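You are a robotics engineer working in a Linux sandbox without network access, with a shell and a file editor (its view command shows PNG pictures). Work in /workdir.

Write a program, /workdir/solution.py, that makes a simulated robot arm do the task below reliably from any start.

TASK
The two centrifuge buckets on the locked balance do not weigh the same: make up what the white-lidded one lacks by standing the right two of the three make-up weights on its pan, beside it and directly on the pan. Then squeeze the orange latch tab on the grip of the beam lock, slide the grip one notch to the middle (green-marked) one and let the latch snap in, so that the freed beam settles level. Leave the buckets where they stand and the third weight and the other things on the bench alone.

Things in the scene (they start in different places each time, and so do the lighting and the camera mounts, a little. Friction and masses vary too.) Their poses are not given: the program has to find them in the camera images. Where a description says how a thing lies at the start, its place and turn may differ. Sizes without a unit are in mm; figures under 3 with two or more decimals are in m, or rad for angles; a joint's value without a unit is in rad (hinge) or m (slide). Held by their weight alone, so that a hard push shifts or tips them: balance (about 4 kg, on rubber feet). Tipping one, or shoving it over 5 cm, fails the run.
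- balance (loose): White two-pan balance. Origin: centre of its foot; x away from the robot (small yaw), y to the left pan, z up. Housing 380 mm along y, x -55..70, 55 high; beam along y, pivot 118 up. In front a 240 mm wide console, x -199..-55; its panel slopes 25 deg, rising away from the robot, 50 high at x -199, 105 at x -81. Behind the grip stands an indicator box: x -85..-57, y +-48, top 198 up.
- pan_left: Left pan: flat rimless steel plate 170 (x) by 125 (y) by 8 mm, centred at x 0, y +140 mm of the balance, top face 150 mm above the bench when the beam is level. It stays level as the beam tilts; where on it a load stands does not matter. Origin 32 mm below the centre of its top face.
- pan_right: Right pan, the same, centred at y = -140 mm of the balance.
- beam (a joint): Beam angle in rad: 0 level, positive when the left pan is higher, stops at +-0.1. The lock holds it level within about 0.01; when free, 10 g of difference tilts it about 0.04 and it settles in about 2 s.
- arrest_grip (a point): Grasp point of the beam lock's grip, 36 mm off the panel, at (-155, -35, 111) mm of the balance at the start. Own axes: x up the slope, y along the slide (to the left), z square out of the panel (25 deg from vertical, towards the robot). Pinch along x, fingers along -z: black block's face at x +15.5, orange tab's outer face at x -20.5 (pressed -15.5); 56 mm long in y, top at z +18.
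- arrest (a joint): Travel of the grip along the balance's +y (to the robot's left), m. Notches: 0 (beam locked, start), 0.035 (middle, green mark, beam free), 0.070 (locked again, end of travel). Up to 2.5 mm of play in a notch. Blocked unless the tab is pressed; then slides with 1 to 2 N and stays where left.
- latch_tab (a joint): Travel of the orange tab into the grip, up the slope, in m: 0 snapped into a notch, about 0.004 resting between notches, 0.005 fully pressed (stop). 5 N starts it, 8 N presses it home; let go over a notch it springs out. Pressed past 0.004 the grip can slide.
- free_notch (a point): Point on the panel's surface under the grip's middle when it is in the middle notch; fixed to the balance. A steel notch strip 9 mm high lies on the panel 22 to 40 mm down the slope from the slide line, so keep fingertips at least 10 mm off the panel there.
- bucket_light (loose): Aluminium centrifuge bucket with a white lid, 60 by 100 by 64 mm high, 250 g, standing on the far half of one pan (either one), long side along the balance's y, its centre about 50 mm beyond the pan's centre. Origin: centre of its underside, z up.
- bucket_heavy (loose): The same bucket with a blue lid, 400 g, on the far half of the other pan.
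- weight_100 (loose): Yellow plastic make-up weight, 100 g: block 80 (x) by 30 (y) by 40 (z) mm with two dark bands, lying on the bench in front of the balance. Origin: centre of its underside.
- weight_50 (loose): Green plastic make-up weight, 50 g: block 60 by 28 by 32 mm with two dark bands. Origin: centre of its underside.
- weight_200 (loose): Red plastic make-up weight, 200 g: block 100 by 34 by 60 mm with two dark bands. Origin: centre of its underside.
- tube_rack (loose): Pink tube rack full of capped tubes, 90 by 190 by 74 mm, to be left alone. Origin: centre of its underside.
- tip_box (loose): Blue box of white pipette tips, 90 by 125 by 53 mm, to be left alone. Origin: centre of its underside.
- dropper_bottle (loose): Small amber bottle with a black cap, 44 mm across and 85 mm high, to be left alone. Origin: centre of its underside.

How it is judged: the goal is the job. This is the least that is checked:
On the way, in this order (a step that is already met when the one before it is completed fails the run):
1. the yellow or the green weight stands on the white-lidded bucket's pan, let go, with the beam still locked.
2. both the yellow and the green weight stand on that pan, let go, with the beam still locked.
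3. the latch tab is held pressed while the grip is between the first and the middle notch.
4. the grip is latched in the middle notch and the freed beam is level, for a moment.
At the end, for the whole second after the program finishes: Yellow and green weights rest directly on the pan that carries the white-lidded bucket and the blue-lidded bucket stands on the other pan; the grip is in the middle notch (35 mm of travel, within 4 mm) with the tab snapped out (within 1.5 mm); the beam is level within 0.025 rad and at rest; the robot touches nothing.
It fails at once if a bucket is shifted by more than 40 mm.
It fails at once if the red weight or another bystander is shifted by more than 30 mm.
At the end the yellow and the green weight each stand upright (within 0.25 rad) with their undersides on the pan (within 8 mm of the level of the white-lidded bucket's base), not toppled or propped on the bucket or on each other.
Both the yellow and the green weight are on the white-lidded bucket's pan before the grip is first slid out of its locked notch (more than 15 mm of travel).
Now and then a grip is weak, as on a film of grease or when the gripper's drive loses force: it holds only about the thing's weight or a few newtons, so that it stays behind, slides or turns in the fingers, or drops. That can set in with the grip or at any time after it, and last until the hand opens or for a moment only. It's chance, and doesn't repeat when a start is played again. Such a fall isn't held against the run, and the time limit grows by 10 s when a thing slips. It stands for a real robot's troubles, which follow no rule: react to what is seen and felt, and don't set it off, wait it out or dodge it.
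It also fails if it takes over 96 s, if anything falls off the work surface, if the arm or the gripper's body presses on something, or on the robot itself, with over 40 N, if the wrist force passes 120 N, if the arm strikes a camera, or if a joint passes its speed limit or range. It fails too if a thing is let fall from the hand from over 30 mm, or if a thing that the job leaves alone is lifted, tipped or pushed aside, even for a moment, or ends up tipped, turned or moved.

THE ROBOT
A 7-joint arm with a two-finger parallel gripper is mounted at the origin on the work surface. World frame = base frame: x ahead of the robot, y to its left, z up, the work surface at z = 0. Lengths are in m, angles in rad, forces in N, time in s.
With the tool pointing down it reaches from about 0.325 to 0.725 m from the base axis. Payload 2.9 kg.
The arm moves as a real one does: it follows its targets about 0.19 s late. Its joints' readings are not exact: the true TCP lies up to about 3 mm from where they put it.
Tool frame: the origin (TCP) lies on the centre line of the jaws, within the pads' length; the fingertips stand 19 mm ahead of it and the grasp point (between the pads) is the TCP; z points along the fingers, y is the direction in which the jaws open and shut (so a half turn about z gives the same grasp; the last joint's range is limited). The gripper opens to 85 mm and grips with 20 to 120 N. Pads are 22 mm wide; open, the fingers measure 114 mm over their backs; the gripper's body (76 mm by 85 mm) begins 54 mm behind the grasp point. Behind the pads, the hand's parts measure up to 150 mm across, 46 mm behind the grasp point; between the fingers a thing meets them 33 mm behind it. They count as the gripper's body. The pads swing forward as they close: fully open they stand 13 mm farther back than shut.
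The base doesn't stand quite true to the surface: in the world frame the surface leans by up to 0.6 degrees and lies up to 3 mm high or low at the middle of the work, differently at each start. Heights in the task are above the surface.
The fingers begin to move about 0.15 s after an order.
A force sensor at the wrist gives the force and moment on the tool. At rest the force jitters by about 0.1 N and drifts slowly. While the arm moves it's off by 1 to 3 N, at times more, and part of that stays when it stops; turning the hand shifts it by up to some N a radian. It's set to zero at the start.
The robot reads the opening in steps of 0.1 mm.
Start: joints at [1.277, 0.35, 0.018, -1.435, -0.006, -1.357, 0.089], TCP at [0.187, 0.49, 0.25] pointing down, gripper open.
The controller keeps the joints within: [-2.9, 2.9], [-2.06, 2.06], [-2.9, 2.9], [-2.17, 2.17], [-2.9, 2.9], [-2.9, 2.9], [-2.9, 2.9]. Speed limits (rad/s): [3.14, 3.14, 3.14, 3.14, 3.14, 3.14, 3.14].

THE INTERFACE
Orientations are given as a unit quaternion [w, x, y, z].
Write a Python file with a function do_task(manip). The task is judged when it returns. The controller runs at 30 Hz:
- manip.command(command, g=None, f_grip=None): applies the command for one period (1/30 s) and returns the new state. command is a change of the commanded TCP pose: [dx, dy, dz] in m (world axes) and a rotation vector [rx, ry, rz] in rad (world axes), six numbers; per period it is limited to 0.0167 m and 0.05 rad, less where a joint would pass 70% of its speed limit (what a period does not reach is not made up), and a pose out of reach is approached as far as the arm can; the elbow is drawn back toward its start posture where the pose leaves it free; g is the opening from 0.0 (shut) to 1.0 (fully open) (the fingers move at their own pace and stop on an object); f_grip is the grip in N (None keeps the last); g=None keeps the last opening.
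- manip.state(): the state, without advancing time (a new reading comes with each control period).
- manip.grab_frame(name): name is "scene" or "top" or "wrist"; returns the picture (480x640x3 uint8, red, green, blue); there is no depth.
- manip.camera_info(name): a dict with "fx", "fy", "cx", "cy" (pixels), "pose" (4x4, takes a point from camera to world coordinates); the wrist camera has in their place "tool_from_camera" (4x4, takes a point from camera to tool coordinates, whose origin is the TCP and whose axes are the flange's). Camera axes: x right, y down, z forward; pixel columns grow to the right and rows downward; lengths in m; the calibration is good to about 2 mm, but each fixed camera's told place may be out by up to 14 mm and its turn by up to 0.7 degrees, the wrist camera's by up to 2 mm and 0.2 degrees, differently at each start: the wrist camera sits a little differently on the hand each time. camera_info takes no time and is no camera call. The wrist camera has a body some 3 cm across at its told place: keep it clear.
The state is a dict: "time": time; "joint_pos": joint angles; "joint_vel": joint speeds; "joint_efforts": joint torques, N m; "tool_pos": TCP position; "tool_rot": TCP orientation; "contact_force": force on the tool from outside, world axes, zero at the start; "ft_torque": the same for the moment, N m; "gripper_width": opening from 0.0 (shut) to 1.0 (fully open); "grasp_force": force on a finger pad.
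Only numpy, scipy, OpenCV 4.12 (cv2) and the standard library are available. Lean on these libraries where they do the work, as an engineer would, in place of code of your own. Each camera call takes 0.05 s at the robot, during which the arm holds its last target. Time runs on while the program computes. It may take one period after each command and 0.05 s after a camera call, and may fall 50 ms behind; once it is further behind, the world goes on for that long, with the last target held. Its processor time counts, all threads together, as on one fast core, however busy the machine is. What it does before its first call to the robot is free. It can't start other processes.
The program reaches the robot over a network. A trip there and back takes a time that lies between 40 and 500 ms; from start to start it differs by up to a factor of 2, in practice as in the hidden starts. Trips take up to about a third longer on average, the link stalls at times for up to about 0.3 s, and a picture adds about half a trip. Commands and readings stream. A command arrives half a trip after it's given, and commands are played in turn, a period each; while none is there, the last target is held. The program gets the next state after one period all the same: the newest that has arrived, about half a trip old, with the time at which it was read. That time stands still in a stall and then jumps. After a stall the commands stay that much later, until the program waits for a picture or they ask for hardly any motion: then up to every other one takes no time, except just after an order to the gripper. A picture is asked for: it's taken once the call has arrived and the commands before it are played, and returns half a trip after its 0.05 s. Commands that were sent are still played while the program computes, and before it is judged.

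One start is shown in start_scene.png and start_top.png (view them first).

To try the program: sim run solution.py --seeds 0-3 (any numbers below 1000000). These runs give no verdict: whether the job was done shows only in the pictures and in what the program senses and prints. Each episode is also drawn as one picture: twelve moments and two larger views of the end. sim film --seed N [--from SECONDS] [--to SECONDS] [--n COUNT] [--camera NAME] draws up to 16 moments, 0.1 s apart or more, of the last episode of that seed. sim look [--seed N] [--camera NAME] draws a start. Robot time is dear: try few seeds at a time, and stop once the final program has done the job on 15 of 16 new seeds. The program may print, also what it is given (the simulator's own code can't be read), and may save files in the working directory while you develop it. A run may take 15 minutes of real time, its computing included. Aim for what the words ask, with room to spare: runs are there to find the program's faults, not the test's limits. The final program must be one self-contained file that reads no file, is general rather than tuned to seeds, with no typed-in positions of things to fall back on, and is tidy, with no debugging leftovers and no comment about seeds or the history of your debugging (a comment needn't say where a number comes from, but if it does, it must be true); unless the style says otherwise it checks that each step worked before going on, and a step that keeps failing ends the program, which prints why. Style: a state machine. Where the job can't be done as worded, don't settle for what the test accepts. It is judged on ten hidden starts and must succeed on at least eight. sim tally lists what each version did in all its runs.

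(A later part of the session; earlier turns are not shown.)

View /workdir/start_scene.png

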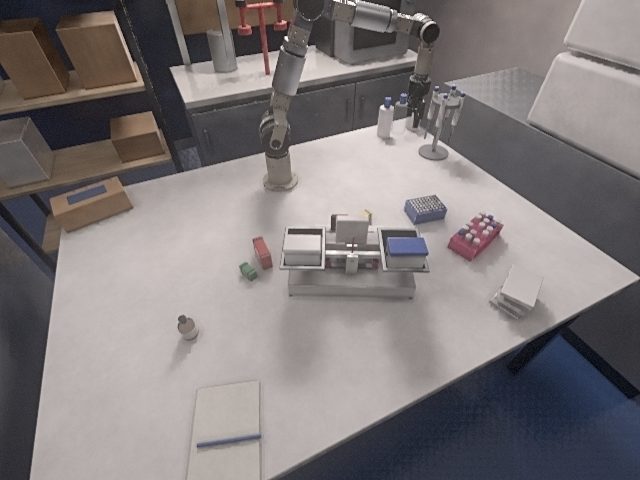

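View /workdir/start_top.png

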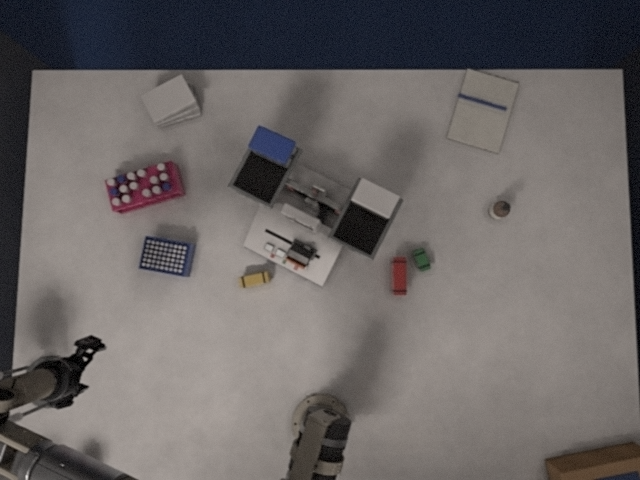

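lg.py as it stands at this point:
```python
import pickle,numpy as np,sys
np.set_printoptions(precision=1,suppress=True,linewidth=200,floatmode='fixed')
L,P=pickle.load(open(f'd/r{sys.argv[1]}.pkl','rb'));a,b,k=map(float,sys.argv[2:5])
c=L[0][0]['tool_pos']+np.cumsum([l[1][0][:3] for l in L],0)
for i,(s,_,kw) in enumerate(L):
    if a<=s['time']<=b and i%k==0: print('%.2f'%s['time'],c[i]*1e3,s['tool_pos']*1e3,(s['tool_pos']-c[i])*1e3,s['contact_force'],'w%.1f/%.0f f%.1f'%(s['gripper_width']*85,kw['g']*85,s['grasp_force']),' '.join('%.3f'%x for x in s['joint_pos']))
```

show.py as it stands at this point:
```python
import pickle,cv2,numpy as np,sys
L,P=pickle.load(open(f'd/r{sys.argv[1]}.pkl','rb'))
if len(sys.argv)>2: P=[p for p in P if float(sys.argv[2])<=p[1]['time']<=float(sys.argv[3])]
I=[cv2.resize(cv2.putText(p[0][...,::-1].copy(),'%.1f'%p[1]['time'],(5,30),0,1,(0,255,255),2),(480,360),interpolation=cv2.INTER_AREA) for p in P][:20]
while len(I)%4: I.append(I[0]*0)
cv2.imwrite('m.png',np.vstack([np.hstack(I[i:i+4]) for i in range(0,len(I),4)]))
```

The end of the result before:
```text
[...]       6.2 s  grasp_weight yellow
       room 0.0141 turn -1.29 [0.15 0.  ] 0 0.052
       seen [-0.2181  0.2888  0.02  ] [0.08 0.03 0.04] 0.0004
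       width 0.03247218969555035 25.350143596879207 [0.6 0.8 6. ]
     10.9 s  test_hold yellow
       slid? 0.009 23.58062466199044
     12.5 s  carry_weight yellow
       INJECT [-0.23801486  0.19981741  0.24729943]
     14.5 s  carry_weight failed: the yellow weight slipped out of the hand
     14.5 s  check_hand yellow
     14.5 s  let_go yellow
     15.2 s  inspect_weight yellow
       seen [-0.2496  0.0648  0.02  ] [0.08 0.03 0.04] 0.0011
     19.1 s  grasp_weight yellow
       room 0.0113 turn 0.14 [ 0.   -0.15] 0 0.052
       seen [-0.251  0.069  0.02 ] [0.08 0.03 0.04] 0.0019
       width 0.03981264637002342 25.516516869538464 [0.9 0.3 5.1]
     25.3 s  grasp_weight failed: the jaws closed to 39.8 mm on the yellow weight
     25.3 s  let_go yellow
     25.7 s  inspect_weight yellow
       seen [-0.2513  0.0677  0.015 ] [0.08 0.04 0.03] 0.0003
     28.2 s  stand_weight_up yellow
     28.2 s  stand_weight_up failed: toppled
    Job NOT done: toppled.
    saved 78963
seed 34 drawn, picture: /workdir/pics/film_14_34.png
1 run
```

```bash
cd /workdir; python3 - <<'E'
import pickle,cv2,numpy as np
L,P=pickle.load(open('d/r78963.pkl','rb'));print([round(p[1]['time'],1) for p in P])
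cv2.imwrite('m.png',np.hstack([cv2.resize(p[0][60:460,120:480,::-1],None,fx=1.4,fy=1.4,interpolation=cv2.INTER_CUBIC) for p in P[-4:]]))
E
sim film --seed 34 --from 13.9 --to 15.4 --n 16 --camera wrist
```

View /workdir/m.png

```text
[0.1, 3.8, 6.2, 8.3, 11.1, 12.5, 19.1, 23.0, 28.2]
picture: /workdir/pics/part_0_34.png
```

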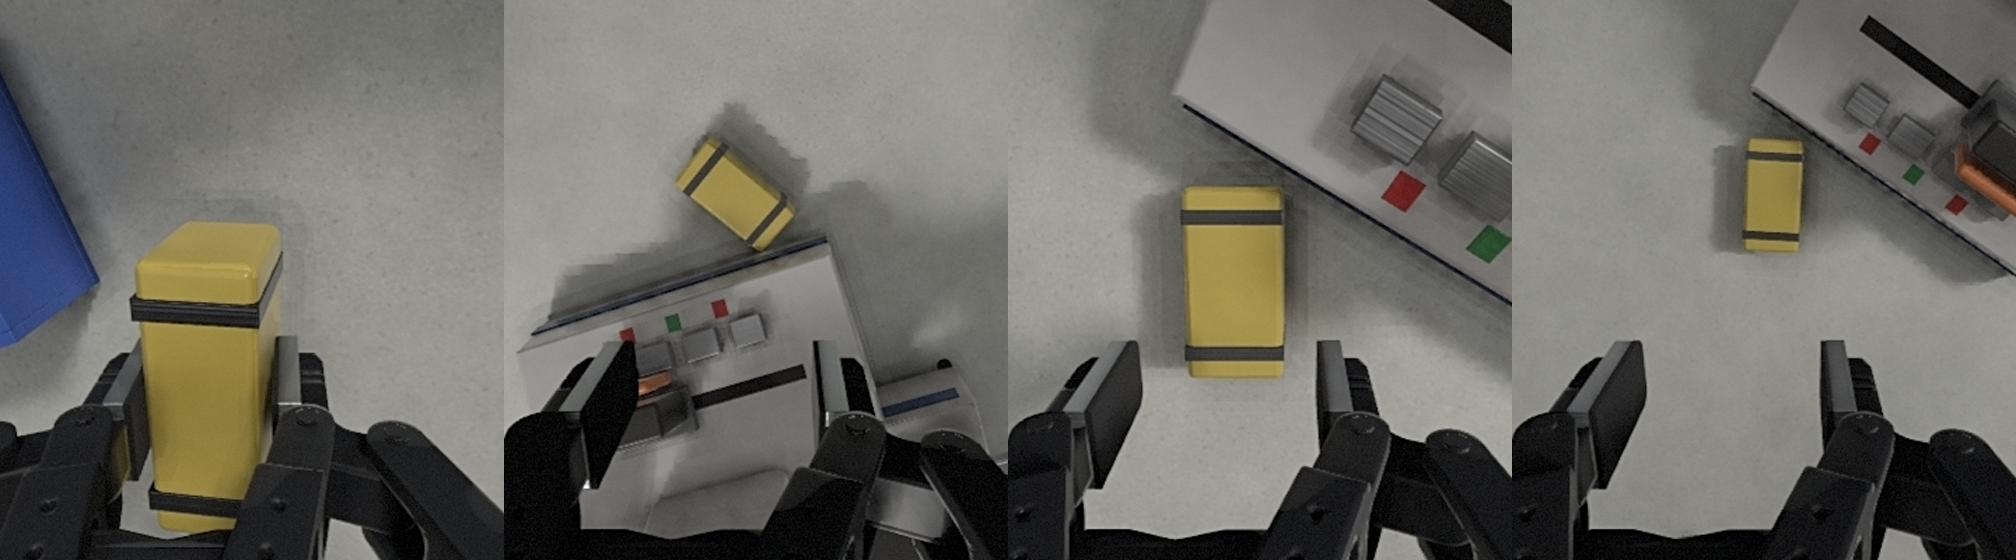

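```bash
cd /workdir; (cat dev.py f_inject.py; cat <<'E'
DELAY=dict(yellow=1.5,green=1.8)
def stand(self):
    b=self.things[self.colour]
    self.arm.opening=0.085
    for roll in (0.6,-0.6):
        p=hand_pose(b.pose[:3,3],self.arm.target[3],roll,0); self.arm.move(backed(p,0.2)); self.arm.look()
    raise StepFailed('x')
Job.stand_weight_up=stand
E
) > inj.py; sim run inj.py --seeds 34 | tail -12;  python3 - <<'E'
import pickle,cv2,numpy as np
L,P=pickle.load(open('d/r78963.pkl','rb'));print([round(p[1]['time'],1) for p in P])
cv2.imwrite('m.png',np.hstack([cv2.resize(p[0][110:330,200:400,::-1],None,fx=4,fy=4,interpolation=cv2.INTER_CUBIC) for p in P[-2:]]))
E
```

View /workdir/m.png

```text
       seen [-0.2447  0.0772  0.02  ] [0.08 0.03 0.04] 0.0018
       width 0.03981264637002342 3.0495597794651985 [ 0.2  0.4 -0.2]
     38.3 s  grasp_weight failed: the jaws closed to 39.8 mm on the yellow weight
     38.3 s  let_go yellow
     38.6 s  inspect_weight yellow
       seen [-0.247   0.0763  0.015 ] [0.08 0.04 0.03] 0.0008
     41.5 s  stand yellow
     47.2 s  stand failed: x
    Job NOT done: x.
    saved 78963
seed 34 drawn, picture: /workdir/pics/film_15_34.png
1 run
[0.1, 3.8, 6.2, 8.2, 11.2, 12.6, 17.1, 19.3, 21.8, 23.3, 29.8, 35.1, 41.5, 43.8, 47.2]
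```

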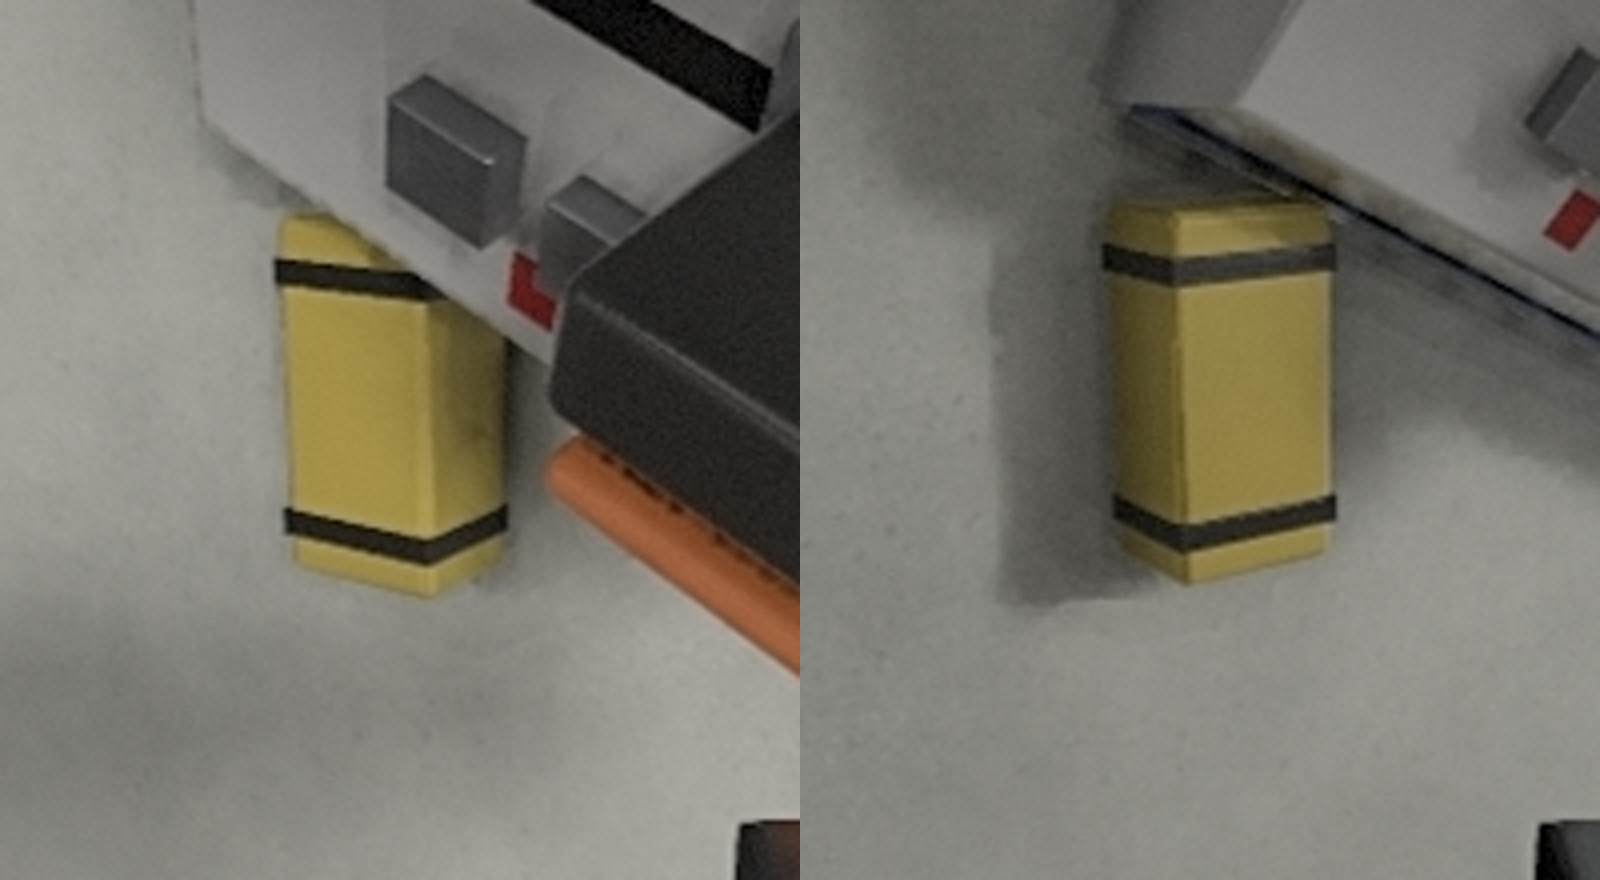

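```bash
cd /workdir; python3 lg.py 78963 10 15 3 | cut -c1-7,27-105; echo; python3 lg.py 78963 21 27 3 | cut -c1-7,27-105; echo;python3 lg.py 78963 37.5 39 2 | cut -c1-7,27-105; python3 show.py 78963 10 36
```

View /workdir/m.png

```text
10.05 [[395.9 335.6  25.9] [ 1.9 -0.6  0.4] [ 0.5  0.5 -0.1] w52.0/52 f0.0 0.790 0.524
10.15 [[395.5 335.9  25.8] [ 1.6 -0.4  0.2] [ 0.4  0.5 -0.1] w52.0/52 f0.0 0.791 0.524
10.25 [[395.6 335.6  25.7] [ 1.7 -0.6  0.2] [ 0.5  0.5 -0.0] w52.0/0 f0.0 0.792 0.524 
10.35 [[395.8 335.2  25.7] [ 1.9 -1.0  0.2] [ 0.3  0.5 -0.0] w52.0/0 f0.0 0.792 0.524 
10.45 [[395.9 335.0  25.7] [ 2.0 -1.3  0.2] [ 0.3  0.6 -0.1] w52.0/0 f0.0 0.792 0.524 
10.55 [[395.9 334.8  25.7] [ 2.0 -1.4  0.1] [ 0.5  0.4 -0.3] w40.1/0 f0.0 0.793 0.525 
10.65 [[396.6 335.1  26.0] [ 2.7 -1.1  0.5] [-0.1  1.1 11.0] w32.5/0 f27.4 0.793 0.524
10.75 [[396.5 335.1  26.1] [ 2.6 -1.2  0.5] [0.3 0.9 6.8] w32.5/0 f25.6 0.794 0.524 -0
10.85 [[395.8 334.6  25.3] [ 1.9 -1.7 -0.2] [ 0.4  0.6 -1.2] w29.5/0 f31.8 0.794 0.525
10.95 [[395.8 334.5  25.4] [ 1.9 -1.7 -0.1] [ 0.0  0.3 -0.2] w29.9/0 f3.6 0.794 0.525 
11.05 [[395.9 334.5  25.4] [ 2.0 -1.8 -0.1] [0.4 0.6 0.1] w29.9/0 f3.2 0.795 0.525 -0.
11.32 [[395.8 334.4  25.5] [ 1.9 -1.8 -0.1] [ 0.3  0.7 -0.3] w29.9/0 f3.2 0.795 0.525 
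11.43 [[395.8 334.4  25.5] [ 2.0 -1.7 -0.8] [-0.0  0.5 -0.2] w29.9/0 f3.2 0.796 0.525 
11.53 [[396.3 334.8  25.8] [ 2.6 -1.0 -3.3] [ 0.2  0.4 -0.3] w29.9/0 f3.1 0.796 0.525 
11.62 [[396.5 334.9  26.0] [ 3.3 -0.2 -8.6] [ 0.1  0.3 -0.2] w29.9/0 f3.1 0.796 0.525 
11.72 [[395.8 334.2  26.1] [  3.2  -0.0 -15.1] [ 0.3  0.6 -0.5] w29.9/0 f3.1 0.797 0.5
11.82 [[394.8 333.2  28.8] [  2.7  -0.4 -17.8] [ 0.5  0.2 -1.3] w29.9/0 f2.8 0.797 0.5
11.93 [[394.7 332.8  35.2] [  2.8  -0.4 -14.3] [ 0.3  0.5 -1.3] w29.4/0 f33.1 0.798 0.
12.03 [[394.6 332.7  41.8] [ 2.7 -0.5 -8.4] [ 0.5  0.3 -1.1] w29.4/0 f33.1 0.799 0.495
12.12 [[394.4 332.4  46.5] [ 2.6 -0.7 -3.8] [-0.1  0.4 -1.1] w29.4/0 f33.1 0.800 0.486
12.22 [[394.2 332.3  49.0] [ 2.3 -0.8 -1.3] [ 0.2  0.4 -1.1] w29.4/0 f33.1 0.800 0.481
12.32 [[394.1 332.1  49.9] [ 2.2 -1.0 -0.3] [ 0.3  0.3 -1.1] w29.4/0 f33.1 0.800 0.479
12.43 [[394.1 332.0  50.3] [ 2.2 -1.1  0.1] [ 0.2  0.3 -1.2] w29.4/0 f33.1 0.801 0.478
12.71 [[394.2 332.0  50.6] [ 2.3 -1.1  0.3] [ 0.3  0.3 -1.3] w29.4/0 f33.1 0.801 0.478
12.81 [[394.2 332.0  50.6] [ 2.3 -1.1  0.6] [ 0.2  0.3 -1.4] w29.4/0 f33.1 0.801 0.478
12.90 [[394.3 331.9  50.7] [ 2.4 -1.4  1.5] [ 0.4  0.3 -1.2] w29.4/0 f33.1 0.801 0.478
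13.01 [[394.3 332.0  50.7] [ 2.2 -1.7  3.7] [ 0.3  0.3 -1.4] w29.4/0 f33.1 0.801 0.478
13.11 [[394.3 332.0  50.7] [ 2.0 -2.2  7.4] [ 0.3  0.2 -1.2] w29.4/0 f33.1 0.801 0.478
13.20 [[394.4 332.1  50.7] [ 1.9 -2.8 11.9] [ 0.1  0.1 -1.4] w29.4/0 f33.1 0.801 0.478
13.31 [[395.7 333.1  49.3] [ 2.9 -2.5 15.2] [ 0.2  0.2 -0.6] w29.4/0 f33.1 0.801 0.481
13.40 [[396.5 333.6  45.6] [ 3.5 -2.6 15.5] [-0.1  0.5 -0.6] w29.4/0 f33.1 0.801 0.489
13.51 [[397.5 334.2  40.4] [ 4.3 -2.5 13.1] [ 0.3  0.4 -1.1] w29.4/0 f33.1 0.801 0.500
13.61 [[398.2 334.7  35.9] [ 5.0 -2.1  9.9] [ 0.5  0.3 -0.9] w29.4/0 f33.1 0.801 0.510
13.70 [[397.8 335.4  32.1] [ 4.6 -1.5  6.5] [ 0.7  0.5 -1.1] w29.4/0 f33.1 0.801 0.517
13.81 [[397.9 335.8  31.2] [ 4.6 -1.1  5.5] [-4.4 -3.5 23.4] w29.4/0 f36.5 0.801 0.519
13.91 [[398.1 336.0  31.1] [ 4.8 -0.9  5.5] [-5.7 -3.8 28.6] w29.4/0 f37.3 0.801 0.519
14.01 [[398.2 336.1  31.1] [ 5.0 -0.8  5.5] [-6.7 -4.3 31.8] w29.4/0 f37.6 0.801 0.519
14.11 [[398.3 336.1  31.1] [ 5.0 -0.8  5.5] [-6.9 -4.4 32.6] w29.4/0 f37.7 0.801 0.519
14.21 [[398.2 336.1  31.1] [ 5.0 -0.8  5.5] [-7.0 -5.0 33.3] w29.4/52 f37.8 0.801 0.51
14.31 [[398.2 336.1  31.1] [ 5.0 -0.8  5.5] [-7.1 -4.9 33.5] w29.4/52 f37.8 0.801 0.51
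14.41 [[398.3 336.8  28.6] [ 5.0 -0.1  3.0] [ 1.5  1.4 -2.2] w35.2/52 f0.2 0.801 0.524
14.51 [[397.3 336.0  27.2] [ 4.1 -0.9  1.5] [-0.0  0.0 -0.0] w49.9/52 f0.0 0.801 0.526
14.61 [[396.9 335.7  26.5] [ 3.6 -1.2  0.9] [ 0.4  0.4 -0.0] w52.0/52 f0.0 0.801 0.527
14.71 [[396.6 335.6  26.2] [ 3.4 -1.2 -0.3] [ 0.2  0.4 -0.0] w52.0/52 f0.0 0.801 0.527
14.77 [[396.4 335.6  26.2] [ 3.8 -0.5 -4.9] [ 0.3  0.3 -0.2] w52.0/52 f0.0 0.801 0.527
14.91 [[396.0 335.8  26.1] [  4.6   1.4 -16.0] [0.2 0.5 0.1] w52.0/52 f0.0 0.802 0.527

21.02 [[399.7 338.9  26.0] [ 2.6 -1.2  0.6] [ 0.4  0.4 -0.1] w52.0/0 f0.0 0.794 0.534 
21.12 [[399.6 338.9  25.9] [ 2.5 -1.1  0.5] [0.3 0.6 0.0] w52.0/0 f0.0 0.794 0.534 -0.
21.23 [[399.6 338.9  25.8] [ 2.4 -1.1  0.4] [ 0.4  0.4 -0.0] w52.0/0 f0.0 0.794 0.534 
21.32 [[399.5 338.9  25.7] [ 2.4 -1.1  0.4] [0.2 0.3 0.0] w40.1/0 f0.0 0.794 0.534 -0.
21.43 [[400.2 339.5  26.1] [ 3.1 -0.6  0.7] [-0.1  0.8 11.9] w32.5/0 f27.9 0.794 0.534
21.52 [[400.2 339.4  26.1] [ 3.0 -0.6  0.8] [0.6 0.5 7.8] w32.5/0 f26.1 0.794 0.534 -0
21.62 [[400.2 339.4  26.1] [ 3.0 -0.6  0.8] [0.6 0.7 7.2] w32.5/0 f25.8 0.794 0.534 -0
21.90 [[400.1 339.4  26.1] [ 3.0 -0.6  0.7] [0.3 0.8 7.3] w32.5/0 f25.9 0.794 0.534 -0
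22.01 [[400.1 339.4  26.2] [ 3.1 -0.5 -0.0] [0.4 0.8 7.4] w32.5/0 f25.9 0.794 0.534 -0
22.11 [[400.1 339.5  26.2] [ 3.3 -0.2 -2.8] [0.7 0.7 7.4] w32.5/0 f25.9 0.794 0.534 -0
22.21 [[400.2 339.4  26.2] [ 3.8  0.5 -8.3] [0.2 1.2 7.1] w32.5/0 f25.8 0.794 0.534 -0
22.31 [[400.1 339.4  26.2] [  4.3   1.3 -14.9] [0.4 1.3 6.2] w32.5/0 f25.6 0.794 0.534
22.40 [[397.6 337.0  26.9] [  2.2  -0.4 -19.6] [-0.6 -1.0 -2.4] w32.3/0 f23.6 0.795 0.
22.50 [[397.1 335.9  32.5] [  1.9  -1.1 -16.8] [ 0.2  0.3 -1.2] w32.3/0 f23.6 0.796 0.
22.61 [[396.2 335.0  39.3] [  1.1  -2.0 -10.7] [ 0.8  0.6 -0.9] w32.3/0 f23.6 0.798 0.
22.71 [[396.1 334.9  44.5] [ 1.0 -2.1 -5.6] [ 0.6  0.5 -1.0] w32.3/0 f23.6 0.799 0.496
22.81 [[396.5 335.4  47.8] [ 1.4 -1.6 -2.3] [ 0.1  0.7 -1.0] w32.3/0 f23.6 0.799 0.491
22.91 [[396.7 335.6  49.2] [ 1.6 -1.4 -0.9] [ 0.4  0.5 -1.2] w32.3/0 f23.6 0.800 0.489
23.01 [[396.9 335.7  49.8] [ 1.8 -1.2 -0.3] [ 0.3  0.4 -1.2] w32.3/0 f23.6 0.800 0.488
23.11 [[397.0 335.8  50.1] [ 1.9 -1.1  0.0] [ 0.3  0.4 -1.1] w32.3/0 f23.6 0.800 0.487
23.39 [[397.4 335.8  50.4] [ 2.4 -1.1  0.2] [ 0.3  0.5 -1.1] w32.3/0 f23.6 0.800 0.487
23.50 [[397.5 335.8  50.5] [ 2.6 -0.9 -1.7] [ 0.4  0.5 -1.1] w32.3/0 f23.6 0.800 0.487
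23.60 [[397.5 335.7  50.6] [ 3.1 -0.0 -8.9] [ 0.5  0.4 -1.1] w32.3/0 f23.6 0.800 0.487
23.70 [[397.4 335.2  51.9] [  4.3   1.4 -22.7] [ 0.9  0.4 -1.5] w32.3/0 f23.6 0.800 0.
23.80 [[396.9 334.5  56.6] [  5.6   3.5 -40.2] [ 0.3  0.2 -1.7] w32.3/0 f23.6 0.801 0.
23.90 [[396.0 333.2  67.5] [  6.8   5.6 -55.7] [ 0.1  0.1 -2.2] w32.3/0 f23.6 0.802 0.
24.00 [[394.8 331.3  85.1] [  7.8   7.1 -65.5] [ 1.0  0.4 -1.9] w32.3/0 f23.6 0.804 0.
24.10 [[393.3 328.7 107.9] [  8.5   8.1 -69.9] [-0.1 -0.0 -1.4] w32.3/0 f23.6 0.805 0.
24.20 [[391.5 325.7 133.6] [  9.1  10.2 -69.7] [-0.5  0.8 -0.9] w32.3/0 f23.6 0.806 0.
24.30 [[389.4 322.3 160.3] [ 10.1  16.2 -63.1] [ 0.6  0.2 -1.6] w32.3/0 f23.6 0.807 0.
24.40 [[386.7 318.3 186.4] [ 11.3  27.9 -49.4] [0.7 0.4 0.5] w32.3/0 f23.6 0.807 0.267
24.50 [[383.2 311.8 209.1] [ 12.5  42.8 -31.8] [ 0.5  0.3 -0.1] w32.3/0 f23.6 0.804 0.
24.60 [[379.7 299.6 225.9] [ 14.0  55.5 -16.0] [-0.2  1.0 -0.5] w32.3/0 f23.6 0.796 0.
24.70 [[376.1 282.6 236.5] [15.2 64.5 -5.5] [-1.0  1.0 -1.4] w32.3/0 f23.6 0.784 0.182
24.79 [[374.0 265.1 243.4] [17.0 73.2  1.5] [ 0.2  1.5 -0.4] w32.3/0 f23.6 0.770 0.162
24.90 [[369.4 239.1 245.6] [15.5 74.1  3.6] [ 0.6  1.3 -0.7] w32.3/35 f23.6 0.751 0.13
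25.00 [[365.4 213.6 246.3] [14.0 75.6  4.3] [ 0.8  0.3 -0.8] w32.3/0 f23.6 0.732 0.116
25.10 [[362.1 187.1 246.6] [13.0 76.3  4.6] [ 0.8  0.4 -0.2] w33.8/0 f0.5 0.709 0.092 
25.20 [[359.5 160.2 247.0] [12.8 76.6  5.0] [0.6 0.0 0.2] w34.8/0 f0.0 0.683 0.067 -0.
25.30 [[357.2 132.9 247.1] [12.8 76.5  5.2] [0.2 0.6 0.1] w24.1/0 f0.0 0.653 0.043 -0.
25.40 [[354.9 105.6 247.1] [10.5 49.1  5.2] [ 0.0  0.3 -1.1] w9.2/52 f0.0 0.621 0.021 
25.49 [[353.0  80.8 247.1] [ 8.6 24.3  5.2] [0.4 0.1 0.1] w0.1/52 f0.0 0.592 0.005 -0.
25.60 [[352.4  57.3 247.4] [8.0 0.8 5.4] [ 1.0 -3.4  0.6] w5.8/52 f0.0 0.560 -0.005 -0
25.70 [[350.1  55.3 246.1] [ 5.7 -1.1  4.2] [-0.8  1.3 -0.4] w20.7/52 f0.0 0.551 -0.00
25.80 [[348.8  53.1 244.7] [ 4.4 -3.3  2.7] [-0.1  0.2 -0.2] w35.6/52 f0.0 0.543 -0.00
25.90 [[348.1  53.6 243.6] [ 3.6 -2.9  1.7] [0.1 0.4 0.2] w50.4/52 f0.0 0.538 -0.009 -
25.99 [[347.6  54.2 243.0] [ 3.2 -2.2  1.1] [ 0.2  0.2 -0.0] w52.0/52 f0.0 0.534 -0.00
26.10 [[347.3  54.8 242.8] [ 2.9 -1.7 -0.1] [0.6 0.4 0.0] w52.0/52 f0.0 0.530 -0.010 -
26.19 [[347.2  55.0 242.7] [ 2.7 -1.6 -4.0] [ 0.2  0.4 -0.3] w52.0/52 f0.0 0.526 -0.01
26.30 [[346.9  55.2 242.9] [  2.3  -2.1 -10.3] [ 0.1  0.5 -0.1] w52.0/52 f0.0 0.522 -0
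26.40 [[345.3  55.0 243.7] [  0.5  -3.9 -16.6] [0.4 0.3 0.1] w52.0/52 f0.0 0.518 -0.01
26.50 [[344.6  55.2 247.5] [ -0.6  -6.4 -17.6] [-0.2 -0.1 -0.8] w52.0/52 f0.0 0.514 -0
26.60 [[345.6  56.4 254.3] [ -0.0  -8.6 -12.5] [-0.3 -0.2 -0.6] w52.0/52 f0.0 0.511 -0
26.70 [[346.0  58.4 259.9] [ -0.1 -10.3  -7.1] [-0.6  0.0 -0.3] w52.0/52 f0.0 0.510 -0
26.80 [[346.4  61.0 263.4] [ -0.1 -11.3  -3.5] [ 0.3 -0.0 -0.7] w52.0/52 f0.0 0.510 -0
26.90 [[346.9  63.6 265.2] [ -0.1 -12.4  -1.7] [ 0.3 -0.4 -0.3] w52.0/52 f0.0 0.510 -0
27.00 [[347.4  66.6 266.4] [ -0.1 -13.1  -0.6] [ 0.2 -0.8 -0.2] w52.0/52 f0.0 0.511 -0

37.52 [[349.4 126.4  23.8] [ 0.1 -4.5 75.0] [ 0.2  0.1 -0.0] w52.0/52 f0.0 1.175 0.566
37.59 [[349.4 126.5  23.8] [ 0.1 -4.5 74.9] [ 0.2  0.2 -0.1] w52.0/0 f0.0 1.175 0.566 
37.66 [[349.4 126.5  23.8] [ 0.1 -4.5 74.9] [ 0.3  0.2 -0.2] w52.0/0 f0.0 1.175 0.566 
37.73 [[349.4 126.5  23.8] [ 0.1 -4.4 74.9] [ 0.2  0.1 -0.1] w52.0/0 f0.0 1.175 0.566 
37.79 [[349.4 126.5  23.8] [ 0.1 -4.4 74.9] [ 0.3  0.3 -0.1] w49.6/0 f0.0 1.175 0.566 
37.86 [[349.3 126.6  23.7] [ 0.1 -4.4 74.9] [-1.1  1.6  0.9] w40.1/0 f0.0 1.175 0.566 
37.92 [[349.6 126.6  23.9] [ 0.3 -4.3 75.0] [1.1 0.0 0.6] w39.3/0 f25.6 1.175 0.566 -0
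37.99 [[349.5 126.7  23.8] [ 0.3 -4.3 75.0] [ 0.1 -0.3  1.5] w39.3/0 f25.8 1.176 0.566
38.06 [[349.5 126.7  23.8] [ 0.3 -4.3 75.0] [-0.3  0.0  2.4] w39.3/0 f25.8 1.176 0.566
38.12 [[349.5 126.7  23.8] [ 0.2 -4.3 74.9] [ 0.2 -0.0 -0.3] w39.7/0 f8.4 1.176 0.566 
38.18 [[349.5 126.7  23.8] [ 0.2 -4.3 74.9] [ 0.1  0.2 -0.1] w39.8/0 f3.3 1.176 0.566 
38.26 [[349.5 126.7  23.8] [ 0.2 -4.3 74.9] [ 0.4  0.3 -0.3] w39.8/0 f3.0 1.176 0.566 
38.33 [[349.5 126.7  23.8] [ 0.2 -4.3 74.9] [ 0.3  0.3 -0.3] w39.8/52 f3.0 1.176 0.566
38.39 [[349.5 126.7  23.8] [ 0.2 -4.3 74.9] [ 0.0  0.3 -0.1] w39.8/52 f3.0 1.176 0.566
38.46 [[349.5 126.7  23.8] [ 0.2 -4.3 74.9] [ 0.3  0.4 -0.3] w39.8/52 f3.0 1.176 0.566
38.52 [[349.5 126.7  23.8] [ 0.2 -4.3 74.9] [ 0.4  0.3 -0.2] w39.8/52 f3.0 1.176 0.566
38.59 [[349.5 126.7  23.8] [ 0.2 -4.3 74.9] [0.3 0.2 0.0] w46.8/52 f0.0 1.176 0.566 -0
38.66 [[349.5 126.7  23.8] [ 0.2 -4.3 74.9] [ 0.2  0.3 -0.0] w51.9/52 f0.0 1.176 0.566
38.72 [[349.5 126.7  23.8] [ 0.2 -4.2 74.8] [ 0.2  0.3 -0.2] w52.0/52 f0.0 1.176 0.566
38.79 [[349.5 126.7  23.8] [ 0.5 -4.1 73.8] [ 0.2  0.3 -0.2] w52.0/52 f0.0 1.176 0.566
38.86 [[349.5 126.7  23.8] [ 1.4 -3.8 70.7] [ 0.1  0.3 -0.1] w52.0/52 f0.0 1.176 0.566
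38.92 [[349.5 126.7  23.8] [ 3.0 -3.1 64.5] [ 0.1  0.2 -0.1] w52.0/52 f0.0 1.176 0.566
38.99 [[349.4 126.8  23.9] [ 5.8 -1.9 54.5] [-0.1  0.7 -0.6] w52.0/52 f0.0 1.176 0.566
```

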